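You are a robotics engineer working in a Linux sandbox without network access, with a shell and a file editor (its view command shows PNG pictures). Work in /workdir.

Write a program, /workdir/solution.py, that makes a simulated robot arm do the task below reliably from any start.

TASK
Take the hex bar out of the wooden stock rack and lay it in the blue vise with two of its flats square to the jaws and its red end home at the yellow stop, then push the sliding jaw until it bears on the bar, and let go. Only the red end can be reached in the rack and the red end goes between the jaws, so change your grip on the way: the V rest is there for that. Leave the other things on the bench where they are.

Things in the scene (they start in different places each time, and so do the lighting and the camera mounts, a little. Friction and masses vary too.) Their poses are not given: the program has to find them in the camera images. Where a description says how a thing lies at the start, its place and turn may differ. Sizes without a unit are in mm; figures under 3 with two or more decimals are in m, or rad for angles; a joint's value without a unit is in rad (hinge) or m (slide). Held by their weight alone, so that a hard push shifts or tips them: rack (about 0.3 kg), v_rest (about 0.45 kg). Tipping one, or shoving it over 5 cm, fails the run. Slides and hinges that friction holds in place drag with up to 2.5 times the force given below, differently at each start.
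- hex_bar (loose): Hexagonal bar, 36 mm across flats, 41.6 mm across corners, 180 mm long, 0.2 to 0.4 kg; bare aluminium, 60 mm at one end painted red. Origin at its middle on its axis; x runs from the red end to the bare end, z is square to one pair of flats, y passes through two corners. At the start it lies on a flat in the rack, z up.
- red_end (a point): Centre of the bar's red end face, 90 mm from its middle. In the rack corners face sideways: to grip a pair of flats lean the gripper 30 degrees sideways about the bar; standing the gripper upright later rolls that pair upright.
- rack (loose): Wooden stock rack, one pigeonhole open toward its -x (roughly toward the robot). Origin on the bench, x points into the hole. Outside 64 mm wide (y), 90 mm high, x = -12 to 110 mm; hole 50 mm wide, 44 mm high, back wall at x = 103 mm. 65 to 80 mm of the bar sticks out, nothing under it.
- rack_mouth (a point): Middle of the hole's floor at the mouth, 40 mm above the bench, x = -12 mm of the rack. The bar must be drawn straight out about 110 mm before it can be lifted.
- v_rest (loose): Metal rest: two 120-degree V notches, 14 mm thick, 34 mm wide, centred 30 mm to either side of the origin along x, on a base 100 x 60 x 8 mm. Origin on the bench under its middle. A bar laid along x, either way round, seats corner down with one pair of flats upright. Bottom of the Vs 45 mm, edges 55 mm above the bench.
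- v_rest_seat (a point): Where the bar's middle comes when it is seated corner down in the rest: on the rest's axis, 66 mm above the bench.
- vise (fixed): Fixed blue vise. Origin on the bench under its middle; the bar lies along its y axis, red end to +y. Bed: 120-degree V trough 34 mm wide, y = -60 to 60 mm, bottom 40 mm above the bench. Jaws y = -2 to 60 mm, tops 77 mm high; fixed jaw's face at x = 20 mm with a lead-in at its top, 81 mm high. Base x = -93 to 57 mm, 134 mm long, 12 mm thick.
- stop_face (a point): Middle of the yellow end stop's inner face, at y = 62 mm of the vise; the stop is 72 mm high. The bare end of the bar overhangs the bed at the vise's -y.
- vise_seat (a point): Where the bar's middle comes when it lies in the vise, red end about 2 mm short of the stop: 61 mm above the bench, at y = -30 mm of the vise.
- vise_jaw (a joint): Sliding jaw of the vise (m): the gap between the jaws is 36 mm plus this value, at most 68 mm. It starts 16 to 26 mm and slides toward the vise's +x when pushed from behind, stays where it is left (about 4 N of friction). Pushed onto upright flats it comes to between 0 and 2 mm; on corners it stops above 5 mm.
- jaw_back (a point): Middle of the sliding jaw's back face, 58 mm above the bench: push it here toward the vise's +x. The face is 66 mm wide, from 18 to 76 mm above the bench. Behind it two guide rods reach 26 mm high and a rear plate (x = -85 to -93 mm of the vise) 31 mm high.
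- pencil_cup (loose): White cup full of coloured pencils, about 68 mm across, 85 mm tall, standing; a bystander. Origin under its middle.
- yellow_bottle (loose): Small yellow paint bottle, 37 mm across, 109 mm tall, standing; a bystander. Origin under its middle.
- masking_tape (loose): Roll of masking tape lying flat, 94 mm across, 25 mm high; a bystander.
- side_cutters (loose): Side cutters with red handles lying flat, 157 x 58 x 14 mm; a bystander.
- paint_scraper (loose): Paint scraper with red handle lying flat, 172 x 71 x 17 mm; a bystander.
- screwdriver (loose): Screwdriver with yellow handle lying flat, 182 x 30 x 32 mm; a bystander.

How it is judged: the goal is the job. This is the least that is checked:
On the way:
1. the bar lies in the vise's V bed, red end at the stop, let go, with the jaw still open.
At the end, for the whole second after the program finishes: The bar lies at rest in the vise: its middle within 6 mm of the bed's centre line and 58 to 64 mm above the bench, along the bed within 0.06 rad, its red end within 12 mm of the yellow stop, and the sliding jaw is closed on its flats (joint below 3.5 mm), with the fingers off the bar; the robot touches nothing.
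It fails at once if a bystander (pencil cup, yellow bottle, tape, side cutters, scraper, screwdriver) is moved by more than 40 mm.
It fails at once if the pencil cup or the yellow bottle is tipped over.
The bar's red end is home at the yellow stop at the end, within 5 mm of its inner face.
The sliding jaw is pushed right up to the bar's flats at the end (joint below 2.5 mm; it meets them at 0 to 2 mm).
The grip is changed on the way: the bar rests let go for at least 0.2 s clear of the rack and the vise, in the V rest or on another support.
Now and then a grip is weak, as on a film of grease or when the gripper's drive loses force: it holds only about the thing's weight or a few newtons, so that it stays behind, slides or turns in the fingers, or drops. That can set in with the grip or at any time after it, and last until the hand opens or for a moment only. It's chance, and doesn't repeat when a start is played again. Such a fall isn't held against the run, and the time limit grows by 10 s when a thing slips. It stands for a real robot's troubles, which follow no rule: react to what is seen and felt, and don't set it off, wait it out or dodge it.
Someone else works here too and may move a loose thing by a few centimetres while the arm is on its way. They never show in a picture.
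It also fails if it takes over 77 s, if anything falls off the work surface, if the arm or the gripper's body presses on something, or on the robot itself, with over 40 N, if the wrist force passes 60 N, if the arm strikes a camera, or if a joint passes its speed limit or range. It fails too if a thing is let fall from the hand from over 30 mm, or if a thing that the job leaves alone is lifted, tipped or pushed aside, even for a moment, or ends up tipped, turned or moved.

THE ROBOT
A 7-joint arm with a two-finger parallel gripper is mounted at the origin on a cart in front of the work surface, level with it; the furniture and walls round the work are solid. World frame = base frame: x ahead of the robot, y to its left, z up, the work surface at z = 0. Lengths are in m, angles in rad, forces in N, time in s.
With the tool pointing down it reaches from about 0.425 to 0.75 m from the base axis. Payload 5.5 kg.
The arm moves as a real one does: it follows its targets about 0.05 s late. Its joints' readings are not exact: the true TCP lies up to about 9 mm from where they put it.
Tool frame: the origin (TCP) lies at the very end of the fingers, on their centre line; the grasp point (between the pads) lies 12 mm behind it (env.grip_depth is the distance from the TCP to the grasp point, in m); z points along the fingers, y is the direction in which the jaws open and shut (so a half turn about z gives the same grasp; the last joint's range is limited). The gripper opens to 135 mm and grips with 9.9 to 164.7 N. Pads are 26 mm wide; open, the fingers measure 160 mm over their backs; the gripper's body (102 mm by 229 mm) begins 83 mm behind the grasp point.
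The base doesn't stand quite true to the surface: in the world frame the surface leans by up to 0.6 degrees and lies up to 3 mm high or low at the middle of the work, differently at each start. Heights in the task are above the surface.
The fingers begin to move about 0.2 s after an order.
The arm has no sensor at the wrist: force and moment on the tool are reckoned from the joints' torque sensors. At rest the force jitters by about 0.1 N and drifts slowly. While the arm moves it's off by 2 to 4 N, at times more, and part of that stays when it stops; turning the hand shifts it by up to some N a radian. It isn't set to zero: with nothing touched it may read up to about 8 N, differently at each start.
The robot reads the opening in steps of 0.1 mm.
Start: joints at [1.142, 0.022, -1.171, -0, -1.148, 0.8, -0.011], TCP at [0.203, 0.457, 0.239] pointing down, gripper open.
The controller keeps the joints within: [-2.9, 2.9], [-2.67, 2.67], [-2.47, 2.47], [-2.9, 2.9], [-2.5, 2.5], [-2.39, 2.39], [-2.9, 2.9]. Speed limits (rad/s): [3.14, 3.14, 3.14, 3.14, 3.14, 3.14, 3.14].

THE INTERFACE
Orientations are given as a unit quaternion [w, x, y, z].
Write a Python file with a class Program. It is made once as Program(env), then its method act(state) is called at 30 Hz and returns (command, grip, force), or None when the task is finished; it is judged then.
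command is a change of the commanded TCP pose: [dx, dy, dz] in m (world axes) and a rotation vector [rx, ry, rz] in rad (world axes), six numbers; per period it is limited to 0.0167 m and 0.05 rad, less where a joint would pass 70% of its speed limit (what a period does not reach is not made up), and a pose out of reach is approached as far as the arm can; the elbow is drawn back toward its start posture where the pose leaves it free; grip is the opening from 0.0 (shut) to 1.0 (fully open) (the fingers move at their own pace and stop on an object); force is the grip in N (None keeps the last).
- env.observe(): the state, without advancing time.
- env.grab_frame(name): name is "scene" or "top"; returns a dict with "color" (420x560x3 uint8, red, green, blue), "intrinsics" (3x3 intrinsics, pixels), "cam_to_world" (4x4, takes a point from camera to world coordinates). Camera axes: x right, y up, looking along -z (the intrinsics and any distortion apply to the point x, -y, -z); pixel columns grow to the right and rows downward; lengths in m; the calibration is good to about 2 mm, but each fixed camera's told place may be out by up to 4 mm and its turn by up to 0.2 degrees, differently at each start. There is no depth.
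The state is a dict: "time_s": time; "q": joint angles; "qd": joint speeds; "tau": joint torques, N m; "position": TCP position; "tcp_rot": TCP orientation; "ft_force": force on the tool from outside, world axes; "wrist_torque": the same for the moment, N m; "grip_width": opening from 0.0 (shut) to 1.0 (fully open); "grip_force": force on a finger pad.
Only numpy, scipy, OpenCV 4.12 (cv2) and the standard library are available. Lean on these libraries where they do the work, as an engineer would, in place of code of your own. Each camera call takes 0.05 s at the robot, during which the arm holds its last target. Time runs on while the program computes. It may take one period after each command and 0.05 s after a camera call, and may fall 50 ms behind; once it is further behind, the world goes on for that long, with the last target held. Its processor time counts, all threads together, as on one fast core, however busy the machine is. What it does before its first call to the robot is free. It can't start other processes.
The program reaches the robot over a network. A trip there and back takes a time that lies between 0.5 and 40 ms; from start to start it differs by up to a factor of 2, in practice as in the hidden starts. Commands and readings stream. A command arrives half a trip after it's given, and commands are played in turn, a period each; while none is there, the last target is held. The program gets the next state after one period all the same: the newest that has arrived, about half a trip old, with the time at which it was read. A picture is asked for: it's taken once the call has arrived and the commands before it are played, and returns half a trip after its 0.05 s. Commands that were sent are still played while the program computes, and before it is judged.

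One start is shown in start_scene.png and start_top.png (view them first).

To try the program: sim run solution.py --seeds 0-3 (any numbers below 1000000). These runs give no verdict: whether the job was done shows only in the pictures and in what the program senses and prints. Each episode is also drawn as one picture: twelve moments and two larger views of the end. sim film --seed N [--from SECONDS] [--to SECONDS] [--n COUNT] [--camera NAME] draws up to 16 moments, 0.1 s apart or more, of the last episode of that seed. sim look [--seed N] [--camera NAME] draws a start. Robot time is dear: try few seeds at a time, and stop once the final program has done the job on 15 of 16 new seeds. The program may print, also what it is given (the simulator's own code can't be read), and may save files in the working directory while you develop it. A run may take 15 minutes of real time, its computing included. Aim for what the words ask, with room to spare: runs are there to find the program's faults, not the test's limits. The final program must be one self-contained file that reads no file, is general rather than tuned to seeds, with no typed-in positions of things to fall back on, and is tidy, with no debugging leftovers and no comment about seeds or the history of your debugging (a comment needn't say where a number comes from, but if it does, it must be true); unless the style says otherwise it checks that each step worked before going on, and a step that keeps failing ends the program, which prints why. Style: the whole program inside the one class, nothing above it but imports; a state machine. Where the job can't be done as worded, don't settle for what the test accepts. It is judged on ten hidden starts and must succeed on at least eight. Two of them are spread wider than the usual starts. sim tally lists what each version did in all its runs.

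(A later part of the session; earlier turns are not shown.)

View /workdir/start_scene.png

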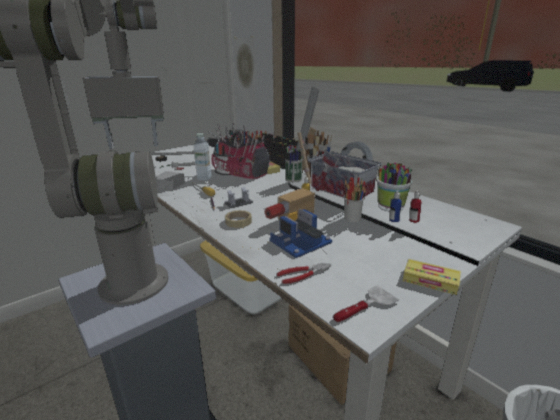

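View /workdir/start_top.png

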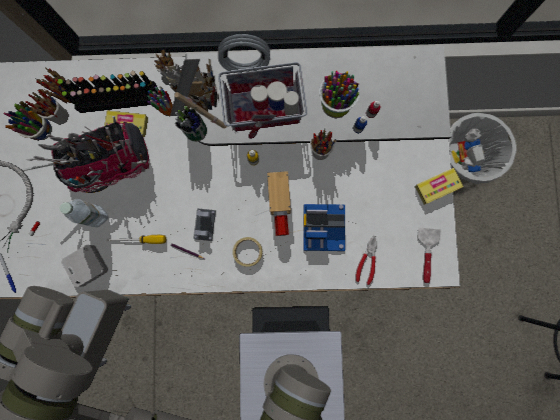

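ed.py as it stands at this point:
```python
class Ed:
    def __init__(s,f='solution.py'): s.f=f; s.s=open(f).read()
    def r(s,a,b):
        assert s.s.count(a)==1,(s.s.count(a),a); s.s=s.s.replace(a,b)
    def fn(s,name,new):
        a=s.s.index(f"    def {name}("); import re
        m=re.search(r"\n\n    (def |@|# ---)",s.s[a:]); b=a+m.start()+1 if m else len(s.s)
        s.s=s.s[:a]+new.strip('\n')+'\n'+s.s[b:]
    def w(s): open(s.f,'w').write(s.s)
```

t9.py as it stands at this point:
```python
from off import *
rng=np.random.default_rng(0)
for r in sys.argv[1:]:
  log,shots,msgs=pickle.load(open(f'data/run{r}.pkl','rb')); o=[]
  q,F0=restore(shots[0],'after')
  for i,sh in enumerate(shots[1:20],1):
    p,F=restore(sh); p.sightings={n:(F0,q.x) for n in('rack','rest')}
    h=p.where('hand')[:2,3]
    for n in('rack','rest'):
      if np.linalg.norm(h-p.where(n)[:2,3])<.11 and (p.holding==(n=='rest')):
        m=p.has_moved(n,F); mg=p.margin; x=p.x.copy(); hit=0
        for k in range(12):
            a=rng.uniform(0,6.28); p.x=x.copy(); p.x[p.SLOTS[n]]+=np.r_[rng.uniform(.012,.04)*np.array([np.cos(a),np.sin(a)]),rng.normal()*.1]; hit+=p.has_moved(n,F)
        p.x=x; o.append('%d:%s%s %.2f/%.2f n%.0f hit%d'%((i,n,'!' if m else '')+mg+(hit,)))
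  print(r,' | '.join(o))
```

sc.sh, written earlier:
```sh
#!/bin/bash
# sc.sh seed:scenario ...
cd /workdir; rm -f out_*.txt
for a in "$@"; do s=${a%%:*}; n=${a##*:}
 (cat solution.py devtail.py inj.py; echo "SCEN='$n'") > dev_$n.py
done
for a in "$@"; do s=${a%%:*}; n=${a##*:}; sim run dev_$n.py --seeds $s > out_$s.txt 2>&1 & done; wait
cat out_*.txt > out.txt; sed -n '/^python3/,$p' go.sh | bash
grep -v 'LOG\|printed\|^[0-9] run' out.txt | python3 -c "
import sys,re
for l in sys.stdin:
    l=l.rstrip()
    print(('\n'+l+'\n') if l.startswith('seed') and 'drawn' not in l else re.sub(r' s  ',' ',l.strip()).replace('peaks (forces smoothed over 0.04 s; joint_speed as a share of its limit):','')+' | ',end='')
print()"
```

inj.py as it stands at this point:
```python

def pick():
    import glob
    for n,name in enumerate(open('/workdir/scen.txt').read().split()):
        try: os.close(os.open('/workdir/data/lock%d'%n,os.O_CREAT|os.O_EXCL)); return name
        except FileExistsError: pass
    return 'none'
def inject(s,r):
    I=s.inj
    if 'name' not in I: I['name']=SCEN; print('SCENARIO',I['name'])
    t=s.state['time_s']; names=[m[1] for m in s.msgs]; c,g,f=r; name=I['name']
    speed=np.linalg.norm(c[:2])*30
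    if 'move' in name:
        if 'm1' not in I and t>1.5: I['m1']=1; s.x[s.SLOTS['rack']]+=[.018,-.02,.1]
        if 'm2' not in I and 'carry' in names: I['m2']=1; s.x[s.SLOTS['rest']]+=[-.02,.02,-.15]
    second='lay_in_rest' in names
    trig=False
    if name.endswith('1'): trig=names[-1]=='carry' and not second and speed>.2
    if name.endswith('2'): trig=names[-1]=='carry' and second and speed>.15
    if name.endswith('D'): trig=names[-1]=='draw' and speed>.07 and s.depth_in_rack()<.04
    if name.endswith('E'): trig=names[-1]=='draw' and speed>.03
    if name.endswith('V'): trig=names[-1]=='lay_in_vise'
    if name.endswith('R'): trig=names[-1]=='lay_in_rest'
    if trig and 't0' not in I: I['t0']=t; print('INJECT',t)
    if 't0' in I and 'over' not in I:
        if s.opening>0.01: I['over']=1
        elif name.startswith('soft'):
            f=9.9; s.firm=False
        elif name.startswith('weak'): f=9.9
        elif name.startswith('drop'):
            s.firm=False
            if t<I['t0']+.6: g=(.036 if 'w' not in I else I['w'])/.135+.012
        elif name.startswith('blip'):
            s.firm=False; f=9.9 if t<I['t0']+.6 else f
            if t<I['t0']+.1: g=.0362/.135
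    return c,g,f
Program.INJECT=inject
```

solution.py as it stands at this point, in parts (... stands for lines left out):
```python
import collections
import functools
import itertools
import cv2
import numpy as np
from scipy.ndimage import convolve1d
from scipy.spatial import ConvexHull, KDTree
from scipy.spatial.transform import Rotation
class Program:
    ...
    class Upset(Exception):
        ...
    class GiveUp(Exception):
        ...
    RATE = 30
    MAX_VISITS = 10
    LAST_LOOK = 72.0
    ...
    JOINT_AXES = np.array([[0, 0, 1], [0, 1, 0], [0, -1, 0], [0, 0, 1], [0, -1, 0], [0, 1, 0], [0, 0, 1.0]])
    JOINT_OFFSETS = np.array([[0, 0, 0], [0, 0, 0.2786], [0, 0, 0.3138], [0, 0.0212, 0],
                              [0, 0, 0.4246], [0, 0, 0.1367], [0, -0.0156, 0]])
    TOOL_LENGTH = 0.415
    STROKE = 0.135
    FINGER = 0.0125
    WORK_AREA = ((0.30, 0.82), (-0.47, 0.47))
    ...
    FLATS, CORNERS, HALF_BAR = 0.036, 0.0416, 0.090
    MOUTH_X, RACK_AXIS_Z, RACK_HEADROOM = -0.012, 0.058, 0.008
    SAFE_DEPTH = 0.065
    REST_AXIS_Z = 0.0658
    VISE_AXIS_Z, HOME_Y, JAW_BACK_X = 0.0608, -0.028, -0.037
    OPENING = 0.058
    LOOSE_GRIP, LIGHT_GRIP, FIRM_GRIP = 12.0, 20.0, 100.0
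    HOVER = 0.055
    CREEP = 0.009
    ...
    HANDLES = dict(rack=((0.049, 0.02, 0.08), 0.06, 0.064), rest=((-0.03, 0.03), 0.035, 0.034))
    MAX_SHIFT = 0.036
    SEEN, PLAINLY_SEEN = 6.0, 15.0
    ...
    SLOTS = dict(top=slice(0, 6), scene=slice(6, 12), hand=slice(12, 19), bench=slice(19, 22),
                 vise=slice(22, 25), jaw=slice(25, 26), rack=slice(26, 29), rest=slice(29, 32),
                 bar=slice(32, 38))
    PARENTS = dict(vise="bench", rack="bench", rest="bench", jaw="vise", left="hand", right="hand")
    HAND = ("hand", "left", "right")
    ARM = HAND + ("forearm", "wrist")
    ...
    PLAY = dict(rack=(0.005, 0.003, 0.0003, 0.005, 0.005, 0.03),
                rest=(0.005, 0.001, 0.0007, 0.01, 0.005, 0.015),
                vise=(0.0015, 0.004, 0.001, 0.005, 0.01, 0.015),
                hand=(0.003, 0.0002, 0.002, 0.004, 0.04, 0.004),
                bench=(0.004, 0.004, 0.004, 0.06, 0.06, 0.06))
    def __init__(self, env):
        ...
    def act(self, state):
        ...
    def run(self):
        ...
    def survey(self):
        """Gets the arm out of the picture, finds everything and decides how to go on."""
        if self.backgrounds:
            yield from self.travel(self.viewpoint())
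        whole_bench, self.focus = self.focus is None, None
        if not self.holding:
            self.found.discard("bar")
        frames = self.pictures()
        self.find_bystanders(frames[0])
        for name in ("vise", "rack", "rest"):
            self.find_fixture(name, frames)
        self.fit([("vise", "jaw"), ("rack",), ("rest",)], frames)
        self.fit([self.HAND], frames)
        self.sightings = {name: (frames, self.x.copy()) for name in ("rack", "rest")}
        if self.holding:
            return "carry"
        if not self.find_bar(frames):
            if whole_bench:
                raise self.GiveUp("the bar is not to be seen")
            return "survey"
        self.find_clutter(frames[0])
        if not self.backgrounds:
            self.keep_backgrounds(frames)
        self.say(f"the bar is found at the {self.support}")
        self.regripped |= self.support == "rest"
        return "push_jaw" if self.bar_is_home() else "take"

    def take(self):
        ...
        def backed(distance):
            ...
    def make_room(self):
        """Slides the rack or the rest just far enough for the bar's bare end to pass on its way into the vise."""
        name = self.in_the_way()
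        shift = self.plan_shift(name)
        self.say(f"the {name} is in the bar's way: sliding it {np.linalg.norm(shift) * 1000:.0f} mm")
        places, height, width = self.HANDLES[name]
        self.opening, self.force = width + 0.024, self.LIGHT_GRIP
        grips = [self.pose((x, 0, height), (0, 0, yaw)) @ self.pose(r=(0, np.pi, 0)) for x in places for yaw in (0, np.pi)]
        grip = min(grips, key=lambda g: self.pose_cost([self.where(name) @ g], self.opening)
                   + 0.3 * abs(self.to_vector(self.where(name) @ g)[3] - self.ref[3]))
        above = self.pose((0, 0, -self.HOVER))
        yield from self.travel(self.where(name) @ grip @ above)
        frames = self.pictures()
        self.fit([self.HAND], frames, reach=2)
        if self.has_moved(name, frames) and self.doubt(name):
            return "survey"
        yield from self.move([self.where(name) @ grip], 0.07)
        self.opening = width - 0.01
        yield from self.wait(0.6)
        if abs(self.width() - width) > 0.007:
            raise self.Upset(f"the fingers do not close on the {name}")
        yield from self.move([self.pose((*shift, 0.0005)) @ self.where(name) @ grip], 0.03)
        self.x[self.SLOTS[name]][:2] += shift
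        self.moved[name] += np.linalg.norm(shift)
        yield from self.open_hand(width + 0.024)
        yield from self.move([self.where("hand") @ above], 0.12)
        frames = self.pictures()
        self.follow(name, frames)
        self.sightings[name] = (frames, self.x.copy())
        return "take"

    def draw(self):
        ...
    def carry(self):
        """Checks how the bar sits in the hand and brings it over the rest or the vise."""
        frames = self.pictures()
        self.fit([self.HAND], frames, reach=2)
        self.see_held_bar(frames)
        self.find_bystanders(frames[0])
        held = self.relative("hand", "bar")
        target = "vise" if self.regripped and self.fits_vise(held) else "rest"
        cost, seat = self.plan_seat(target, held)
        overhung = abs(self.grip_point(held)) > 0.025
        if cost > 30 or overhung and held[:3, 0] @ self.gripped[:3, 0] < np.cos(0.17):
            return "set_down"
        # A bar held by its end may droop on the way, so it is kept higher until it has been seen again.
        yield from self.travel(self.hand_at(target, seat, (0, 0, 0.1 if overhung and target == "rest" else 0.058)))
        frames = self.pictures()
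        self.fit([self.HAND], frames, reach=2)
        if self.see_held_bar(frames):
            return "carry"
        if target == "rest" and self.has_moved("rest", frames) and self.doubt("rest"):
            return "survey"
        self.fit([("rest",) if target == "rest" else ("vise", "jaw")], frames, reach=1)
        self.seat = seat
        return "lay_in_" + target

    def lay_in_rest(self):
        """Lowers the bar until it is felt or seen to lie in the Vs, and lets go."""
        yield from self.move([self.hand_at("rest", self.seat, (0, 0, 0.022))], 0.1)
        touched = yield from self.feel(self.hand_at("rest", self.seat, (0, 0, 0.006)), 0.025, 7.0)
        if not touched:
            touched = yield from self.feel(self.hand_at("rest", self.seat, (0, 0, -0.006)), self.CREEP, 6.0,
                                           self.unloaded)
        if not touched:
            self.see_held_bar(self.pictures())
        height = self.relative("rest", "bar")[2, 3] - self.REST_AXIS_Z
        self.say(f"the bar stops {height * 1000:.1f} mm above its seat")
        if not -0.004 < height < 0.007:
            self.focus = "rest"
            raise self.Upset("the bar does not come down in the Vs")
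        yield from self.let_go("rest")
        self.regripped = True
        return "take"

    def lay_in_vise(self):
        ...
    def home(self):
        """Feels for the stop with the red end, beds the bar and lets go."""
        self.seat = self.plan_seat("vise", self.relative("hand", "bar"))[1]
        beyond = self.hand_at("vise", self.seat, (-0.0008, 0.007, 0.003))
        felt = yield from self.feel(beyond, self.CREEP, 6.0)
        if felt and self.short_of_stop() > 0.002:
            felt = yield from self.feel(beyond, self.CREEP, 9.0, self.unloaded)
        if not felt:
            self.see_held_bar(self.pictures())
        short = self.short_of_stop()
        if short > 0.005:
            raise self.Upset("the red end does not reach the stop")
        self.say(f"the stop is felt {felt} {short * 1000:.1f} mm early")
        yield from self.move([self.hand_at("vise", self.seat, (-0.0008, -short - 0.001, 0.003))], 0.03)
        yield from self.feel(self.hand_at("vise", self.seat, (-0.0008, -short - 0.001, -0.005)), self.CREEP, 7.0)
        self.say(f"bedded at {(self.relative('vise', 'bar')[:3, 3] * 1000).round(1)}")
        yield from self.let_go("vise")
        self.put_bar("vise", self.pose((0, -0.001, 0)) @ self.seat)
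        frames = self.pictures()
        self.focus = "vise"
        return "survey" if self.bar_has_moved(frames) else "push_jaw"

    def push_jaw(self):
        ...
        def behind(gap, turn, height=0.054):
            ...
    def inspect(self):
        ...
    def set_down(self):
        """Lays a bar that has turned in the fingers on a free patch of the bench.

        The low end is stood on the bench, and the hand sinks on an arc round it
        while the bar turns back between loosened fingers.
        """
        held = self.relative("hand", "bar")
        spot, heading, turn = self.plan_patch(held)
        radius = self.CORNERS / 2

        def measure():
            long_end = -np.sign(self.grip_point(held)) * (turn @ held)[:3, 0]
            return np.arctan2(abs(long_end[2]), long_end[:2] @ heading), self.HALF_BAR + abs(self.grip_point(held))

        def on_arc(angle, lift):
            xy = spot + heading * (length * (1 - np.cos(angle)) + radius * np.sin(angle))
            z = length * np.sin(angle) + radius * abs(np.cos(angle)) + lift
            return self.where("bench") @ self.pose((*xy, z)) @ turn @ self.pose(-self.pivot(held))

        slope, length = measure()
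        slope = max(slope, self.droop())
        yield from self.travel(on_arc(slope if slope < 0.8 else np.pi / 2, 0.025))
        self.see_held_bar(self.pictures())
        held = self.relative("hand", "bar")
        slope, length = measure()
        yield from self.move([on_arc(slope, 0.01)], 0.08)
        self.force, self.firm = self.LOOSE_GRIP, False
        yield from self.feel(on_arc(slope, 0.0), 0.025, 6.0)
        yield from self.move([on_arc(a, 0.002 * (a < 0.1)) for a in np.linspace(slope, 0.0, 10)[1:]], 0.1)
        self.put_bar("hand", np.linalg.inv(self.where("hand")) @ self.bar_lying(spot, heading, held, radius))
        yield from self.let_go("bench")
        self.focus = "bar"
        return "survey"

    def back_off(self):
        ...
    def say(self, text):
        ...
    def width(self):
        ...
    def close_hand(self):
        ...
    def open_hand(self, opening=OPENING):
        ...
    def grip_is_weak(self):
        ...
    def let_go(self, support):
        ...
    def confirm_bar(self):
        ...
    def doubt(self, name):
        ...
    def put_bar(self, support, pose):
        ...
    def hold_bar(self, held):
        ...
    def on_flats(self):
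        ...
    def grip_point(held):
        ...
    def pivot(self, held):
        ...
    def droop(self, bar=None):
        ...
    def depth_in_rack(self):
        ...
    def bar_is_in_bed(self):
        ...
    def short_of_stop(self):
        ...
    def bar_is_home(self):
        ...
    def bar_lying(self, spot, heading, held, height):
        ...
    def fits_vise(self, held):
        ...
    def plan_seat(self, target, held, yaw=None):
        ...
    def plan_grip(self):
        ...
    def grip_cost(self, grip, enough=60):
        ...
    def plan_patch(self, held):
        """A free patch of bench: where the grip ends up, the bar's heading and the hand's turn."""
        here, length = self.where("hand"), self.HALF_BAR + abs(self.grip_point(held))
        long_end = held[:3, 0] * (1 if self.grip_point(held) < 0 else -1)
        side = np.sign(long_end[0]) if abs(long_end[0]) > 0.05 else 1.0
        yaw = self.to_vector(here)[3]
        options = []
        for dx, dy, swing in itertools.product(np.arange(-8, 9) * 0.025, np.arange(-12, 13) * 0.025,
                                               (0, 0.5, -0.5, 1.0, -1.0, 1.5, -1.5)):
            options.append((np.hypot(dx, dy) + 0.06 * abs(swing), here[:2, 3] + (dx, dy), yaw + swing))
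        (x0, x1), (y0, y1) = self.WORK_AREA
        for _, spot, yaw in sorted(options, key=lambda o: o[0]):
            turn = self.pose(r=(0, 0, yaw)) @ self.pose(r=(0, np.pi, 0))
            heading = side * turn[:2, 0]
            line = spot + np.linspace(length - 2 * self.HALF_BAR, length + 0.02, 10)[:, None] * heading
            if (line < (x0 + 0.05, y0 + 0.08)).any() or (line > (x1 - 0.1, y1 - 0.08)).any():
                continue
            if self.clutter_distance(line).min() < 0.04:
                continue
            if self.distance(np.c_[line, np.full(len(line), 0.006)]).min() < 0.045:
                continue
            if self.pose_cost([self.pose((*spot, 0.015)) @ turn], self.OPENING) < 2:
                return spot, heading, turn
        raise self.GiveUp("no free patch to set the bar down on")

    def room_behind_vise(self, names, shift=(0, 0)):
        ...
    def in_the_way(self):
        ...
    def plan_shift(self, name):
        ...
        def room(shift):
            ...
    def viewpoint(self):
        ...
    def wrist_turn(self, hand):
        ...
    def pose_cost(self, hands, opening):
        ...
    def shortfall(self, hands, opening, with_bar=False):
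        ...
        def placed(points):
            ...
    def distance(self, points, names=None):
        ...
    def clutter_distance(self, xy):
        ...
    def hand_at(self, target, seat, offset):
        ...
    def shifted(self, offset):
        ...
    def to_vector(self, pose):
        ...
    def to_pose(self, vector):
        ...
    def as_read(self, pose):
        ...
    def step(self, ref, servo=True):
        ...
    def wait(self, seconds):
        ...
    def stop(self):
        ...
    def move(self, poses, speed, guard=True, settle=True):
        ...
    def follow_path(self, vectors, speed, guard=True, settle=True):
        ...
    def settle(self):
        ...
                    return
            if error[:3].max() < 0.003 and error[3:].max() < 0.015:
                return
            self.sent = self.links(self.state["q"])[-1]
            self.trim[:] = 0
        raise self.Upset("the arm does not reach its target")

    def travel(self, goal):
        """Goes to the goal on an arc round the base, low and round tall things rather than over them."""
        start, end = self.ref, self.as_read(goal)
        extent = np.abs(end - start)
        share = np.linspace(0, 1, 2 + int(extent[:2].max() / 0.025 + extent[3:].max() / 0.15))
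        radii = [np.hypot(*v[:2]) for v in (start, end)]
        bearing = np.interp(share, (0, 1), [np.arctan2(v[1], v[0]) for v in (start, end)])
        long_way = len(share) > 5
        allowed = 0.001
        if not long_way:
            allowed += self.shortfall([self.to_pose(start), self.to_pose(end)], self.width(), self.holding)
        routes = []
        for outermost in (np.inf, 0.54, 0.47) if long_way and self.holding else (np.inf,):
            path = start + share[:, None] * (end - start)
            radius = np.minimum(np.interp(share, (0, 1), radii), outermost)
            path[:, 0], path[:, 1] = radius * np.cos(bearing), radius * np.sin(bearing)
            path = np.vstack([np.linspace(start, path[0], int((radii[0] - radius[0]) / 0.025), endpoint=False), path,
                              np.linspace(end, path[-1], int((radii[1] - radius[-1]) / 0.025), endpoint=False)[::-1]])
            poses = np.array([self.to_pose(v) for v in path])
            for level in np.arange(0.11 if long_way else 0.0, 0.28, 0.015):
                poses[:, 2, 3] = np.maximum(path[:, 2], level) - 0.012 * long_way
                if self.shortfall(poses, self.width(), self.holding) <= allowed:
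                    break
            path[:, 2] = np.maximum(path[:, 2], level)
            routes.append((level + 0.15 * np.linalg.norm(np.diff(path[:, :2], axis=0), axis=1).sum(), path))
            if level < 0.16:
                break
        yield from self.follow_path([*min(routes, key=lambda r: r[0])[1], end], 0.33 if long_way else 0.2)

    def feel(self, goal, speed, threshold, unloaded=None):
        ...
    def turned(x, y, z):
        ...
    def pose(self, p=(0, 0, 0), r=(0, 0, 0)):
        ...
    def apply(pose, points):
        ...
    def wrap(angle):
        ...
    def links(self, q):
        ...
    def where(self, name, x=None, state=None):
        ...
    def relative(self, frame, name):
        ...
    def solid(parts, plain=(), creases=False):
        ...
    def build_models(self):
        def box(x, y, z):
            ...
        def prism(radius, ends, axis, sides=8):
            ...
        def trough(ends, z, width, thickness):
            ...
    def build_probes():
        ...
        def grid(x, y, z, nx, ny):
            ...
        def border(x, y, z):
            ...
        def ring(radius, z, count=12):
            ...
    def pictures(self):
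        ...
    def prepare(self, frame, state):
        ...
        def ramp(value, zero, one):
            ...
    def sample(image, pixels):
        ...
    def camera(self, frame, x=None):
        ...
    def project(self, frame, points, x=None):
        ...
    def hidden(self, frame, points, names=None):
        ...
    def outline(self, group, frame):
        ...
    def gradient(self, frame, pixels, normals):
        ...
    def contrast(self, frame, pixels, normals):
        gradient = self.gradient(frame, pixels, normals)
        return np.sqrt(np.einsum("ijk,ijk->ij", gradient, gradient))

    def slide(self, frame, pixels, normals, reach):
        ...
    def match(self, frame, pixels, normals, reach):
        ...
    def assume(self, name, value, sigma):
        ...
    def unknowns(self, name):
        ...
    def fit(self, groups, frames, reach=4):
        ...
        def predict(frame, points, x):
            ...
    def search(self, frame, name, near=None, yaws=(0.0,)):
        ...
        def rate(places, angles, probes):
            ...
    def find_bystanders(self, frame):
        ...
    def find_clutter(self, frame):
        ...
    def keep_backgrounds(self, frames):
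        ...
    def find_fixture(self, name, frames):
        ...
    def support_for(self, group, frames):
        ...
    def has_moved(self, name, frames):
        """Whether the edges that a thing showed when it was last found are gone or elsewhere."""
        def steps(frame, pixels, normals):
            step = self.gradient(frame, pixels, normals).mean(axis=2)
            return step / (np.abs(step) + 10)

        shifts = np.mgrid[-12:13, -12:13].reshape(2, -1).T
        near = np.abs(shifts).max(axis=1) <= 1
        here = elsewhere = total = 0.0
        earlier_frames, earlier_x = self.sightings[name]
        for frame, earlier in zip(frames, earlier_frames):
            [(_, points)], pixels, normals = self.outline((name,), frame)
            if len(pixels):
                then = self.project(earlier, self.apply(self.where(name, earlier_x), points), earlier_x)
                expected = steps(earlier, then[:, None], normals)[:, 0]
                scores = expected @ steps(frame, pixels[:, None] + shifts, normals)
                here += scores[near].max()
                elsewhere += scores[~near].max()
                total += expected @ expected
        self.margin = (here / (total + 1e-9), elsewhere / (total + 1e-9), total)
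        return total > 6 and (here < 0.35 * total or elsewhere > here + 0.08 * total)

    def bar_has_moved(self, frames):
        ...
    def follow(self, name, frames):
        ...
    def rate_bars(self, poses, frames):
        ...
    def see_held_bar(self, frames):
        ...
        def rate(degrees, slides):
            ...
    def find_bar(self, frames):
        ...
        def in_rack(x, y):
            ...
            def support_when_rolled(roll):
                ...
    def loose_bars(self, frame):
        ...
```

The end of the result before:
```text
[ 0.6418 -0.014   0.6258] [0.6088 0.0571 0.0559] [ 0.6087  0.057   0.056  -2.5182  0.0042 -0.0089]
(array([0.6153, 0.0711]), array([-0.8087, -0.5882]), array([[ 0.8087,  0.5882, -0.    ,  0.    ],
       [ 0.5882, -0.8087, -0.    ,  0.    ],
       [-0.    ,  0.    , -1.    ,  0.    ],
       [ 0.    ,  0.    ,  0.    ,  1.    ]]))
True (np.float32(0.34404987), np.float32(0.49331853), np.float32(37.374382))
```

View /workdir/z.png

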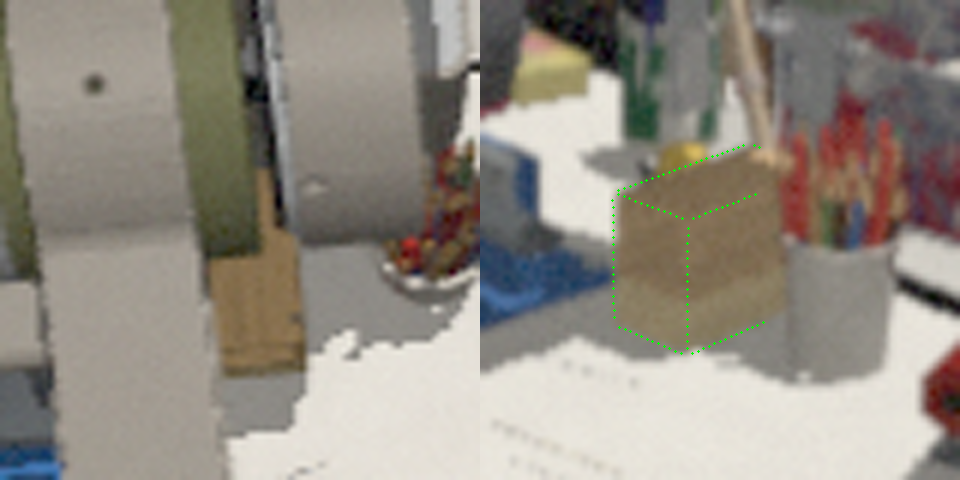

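```bash
cd /workdir; python3 - <<'E'
from ed import Ed
e=Ed()
e.r('''            step = self.gradient(frame, pixels, normals).mean(axis=2)
            return step / (np.abs(step) + 10)
''','''            gradient = self.gradient(frame, pixels, normals)
            step = np.vstack([gradient.mean(axis=2), 2 * (gradient[..., 0] - gradient[..., 2])])
            return step / (np.abs(step) + 10)
''')
e.r('''        def steps(frame, pixels, normals):
''','''        def steps(frame, pixels, normals):
            """The steps in brightness and in tint across the edges, levelled off."""
''')
e.r('''        self.opening, self.force = width + 0.024, self.LIGHT_GRIP''','''        self.opening, self.force = width + 0.024, self.LOOSE_GRIP''')
e.r("yield from self.move([self.pose((*shift, 0.0005)) @ self.where(name) @ grip], 0.03)","yield from self.move([self.shifted((*(share * shift), 0.0015)) for share in (0.1, 1.0)], 0.03)")
e.r('''        # A bar held by its end may droop on the way, so it is kept higher until it has been seen again.
        yield from self.travel(self.hand_at(target, seat, (0, 0, 0.1 if overhung and target == "rest" else 0.058)))
''','''        if overhung and target == "rest":
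            # High enough that the bar does not sweep the rest away should it swing down.
            hover = self.hand_at(target, seat, (0, 0, 0.14))
            yield from self.travel(hover, lowest=hover[2, 3] - 0.02)
        else:
            yield from self.travel(self.hand_at(target, seat, (0, 0, 0.058)))
''')
e.r('''(0, 0, 0.022))], 0.1)''','''(0, 0, 0.022))], 0.16)''')
e.r("def travel(self, goal):","def travel(self, goal, lowest=0.11):")
e.r("np.arange(0.11 if long_way else 0.0, 0.28, 0.015)","np.arange(lowest if long_way else 0.0, 0.28, 0.015)")
e.r('''            if level < 0.16:
''','''            if level < max(0.16, lowest + 0.01):
''')
e.r('''        self.see_held_bar(self.pictures())
        held = self.relative("hand", "bar")
        slope, length = measure()
''','''        frames = self.pictures()
        self.see_held_bar(frames)
        if self.follow("rest", frames) > 0.015:
            return "set_down"
        held = self.relative("hand", "bar")
        slope, length = measure()
''')
e.r('''        yield from self.move([on_arc(a, 0.002 * (a < 0.1)) for a in np.linspace(slope, 0.0, 10)[1:]], 0.1)
''','''        if slope > 0.55:
            yield from self.move([on_arc(a, 0.0) for a in np.linspace(slope, 0.5, 7)[1:]], 0.1, settle=False)
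        if (yield from self.feel(on_arc(0.0, 0.002), 0.04, 15.0)) and self.where("hand")[2, 3] > 0.035:
            self.force, self.focus = self.FIRM_GRIP, "rest"
            raise self.Upset("something is in the way on the bench")
''')
e.r('''            options.append((np.hypot(dx, dy) + 0.06 * abs(swing), here[:2, 3] + (dx, dy), yaw + swing))
''','''            for room, cramped in ((0.075, 0.0), (0.045, 0.12)):
                options.append((np.hypot(dx, dy) + 0.06 * abs(swing) + cramped, here[:2, 3] + (dx, dy), yaw + swing, room))
''')
e.r("for _, spot, yaw in sorted(options","for _, spot, yaw, room in sorted(options")
e.r("np.full(len(line), 0.006)]).min() < 0.045:","np.full(len(line), 0.006)]).min() < room:")
e.w()
s=open('inj.py').read()
s=s.replace("(.036 if 'w' not in I else I['w'])/.135+.012","I.setdefault('w',s.width())/.135+.025").replace("second and speed>.15","second and speed>.06 and s.state['position'][2]>.11")
open('inj.py','w').write(s)
E
export OMP_NUM_THREADS=1; python3 t9.py 0 1 2 3 6;  bash sc.sh 5:softD 6:drop2 7:soft1 1:drop1
```

```text
0 1:rack 0.97/0.80 n199 hit12 | 2:rack 0.97/0.79 n173 hit12 | 6:rest 0.74/0.60 n56 hit12 | 9:rest 0.71/0.57 n52 hit11 | 17:rest 0.60/0.48 n52 hit12 | 18:rest 0.53/0.45 n73 hit12
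1 1:rack 1.00/0.81 n157 hit12 | 2:rack 1.00/0.85 n145 hit11 | 6:rest 0.84/0.57 n107 hit12 | 7:rack 0.40/0.31 n82 hit12 | 9:rack 0.43/0.32 n81 hit12 | 10:rack! 0.33/0.30 n71 hit12 | 13:rest 0.75/0.57 n65 hit12
2 1:rack 0.94/0.78 n211 hit12 | 2:rack 0.98/0.85 n179 hit12 | 6:rest 0.85/0.66 n54 hit11 | 9:rest 0.87/0.64 n55 hit10
3 1:rack 0.96/0.82 n243 hit12 | 2:rack 0.95/0.80 n222 hit10 | 6:rest 0.69/0.53 n53 hit12 | 9:rest 0.67/0.51 n53 hit11
6 1:rack 1.00/0.82 n163 hit12 | 2:rack 1.00/0.83 n99 hit11 | 6:rest 0.80/0.58 n21 hit12 | 9:rest 0.81/0.54 n21 hit12

seed 1: ran (61.68 s, 2.38 s of it while the program computed)
 {'wrist_N': 29.58, 'joint_speed': 0.57} | 0.0 survey | 0.1 the bar is found at the rack | 0.1 take | SCENARIO drop1 | 6.0 draw | 9.4 carry | INJECT 10.2333 | 11.2 carry: the bar has slipped out of the fingers | 11.2 back_off | 12.3 survey | 15.6 the bar is found at the bench | 15.6 take | 15.6 make_room | 15.6 the rack is in the bar's way: sliding it 18 mm | 22.8 take | 30.5 carry | 32.6 lay_in_rest | 34.8 the bar stops 1.0 mm above its seat | 35.8 take | 40.2 carry | 45.9 lay_in_vise | 48.4 home | 49.0 the stop is felt True 1.5 mm early | 50.2 bedded at [ -0.2 -29.6  61.9] | 51.4 push_jaw | 57.0 the jaw bears at 2.0 mm | 58.5 inspect | 60.3 final [  2.7 -28.5  62. ] jaw 0.4 | 60.3 done: the bar is clamped in the vise | seed 1 drawn, picture: /workdir/pics/film_25_1.png | 
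seed 5: ran (47.36 s, 1.71 s of it while the program computed)
 {'wrist_N': 28.05, 'joint_speed': 0.4} | 0.0 survey | 0.1 the bar is found at the rack | 0.1 take | SCENARIO softD | 6.9 draw | INJECT 8.6 | 10.0 carry | 13.1 the bar has turned 4 degrees and slid 3 mm in the hand | 13.1 carry | 13.9 lay_in_rest | 16.7 the bar stops 0.2 mm above its seat | 17.7 take | 17.7 make_room | 17.7 the rack is in the bar's way: sliding it 18 mm | 23.9 take | 29.5 carry | 31.6 lay_in_vise | 34.3 home | 35.2 the stop is felt True 0.7 mm early | 36.1 bedded at [ -0.1 -29.2  62.1] | 37.1 push_jaw | 42.9 the jaw bears at 1.4 mm | 44.5 inspect | 46.0 final [  2.4 -28.9  61.8] jaw 0.9 | 46.0 done: the bar is clamped in the vise | seed 5 drawn, picture: /workdir/pics/film_26_5.png | 
seed 6: ran (72.63 s, 2.96 s of it while the program computed)
 {'wrist_N': 29.33, 'joint_speed': 0.45} | 0.0 survey | 0.1 the bar is found at the rack | 0.1 take | SCENARIO drop2 | 7.0 draw | 10.1 carry | 13.6 lay_in_rest | 16.4 the bar stops 0.3 mm above its seat | 17.3 take | 21.5 carry | INJECT 22.1 | 23.0 carry: the bar has slipped out of the fingers | 23.0 back_off | 24.2 survey | 26.8 the bar is found at the bench | 26.8 take | 35.4 carry | 38.0 lay_in_rest | 40.0 the bar stops 8.0 mm above its seat | 40.0 lay_in_rest: the bar does not come down in the Vs | 40.0 back_off | 40.8 survey | 42.9 carry | 45.4 lay_in_rest | 48.2 the bar stops 0.4 mm above its seat | 49.2 take | 54.2 carry | 57.0 lay_in_vise | 59.5 home | 60.3 the stop is felt True 0.4 mm early | 61.4 bedded at [  0.3 -28.4  62.5] | 62.5 push_jaw | 68.2 the jaw bears at 1.8 mm | 69.7 inspect | 71.3 final [  2.9 -28.5  61.8] jaw 0.6 | 71.3 done: the bar is clamped in the vise | seed 6 drawn, picture: /workdir/pics/film_24_6.png | 
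seed 7: ran (57.46 s, 2.58 s of it while the program computed)
 {'wrist_N': 26.63, 'joint_speed': 0.52} | 0.0 survey | 0.1 the bar is found at the rack | 0.1 take | SCENARIO soft1 | 6.7 draw | 10.2 carry | INJECT 12.0917 | 13.3 the bar has turned 76 degrees and slid 3 mm in the hand | 13.3 carry | 13.6 set_down | 21.0 survey | 22.9 the bar is found at the bench | 22.9 take | 29.9 carry | 31.5 lay_in_rest | 33.8 the bar stops 0.9 mm above its seat | 34.8 take | 39.4 carry | 41.4 lay_in_vise | 43.9 home | 44.5 the stop is felt True 1.5 mm early | 45.9 bedded at [ -0.1 -29.4  62.6] | 47.0 push_jaw | 52.7 the jaw bears at 2.1 mm | 54.3 inspect | 56.1 final [  2.4 -27.3  61.8] jaw 1.1 | 56.1 done: the bar is clamped in the vise | seed 7 drawn, picture: /workdir/pics/film_27_7.png |
```

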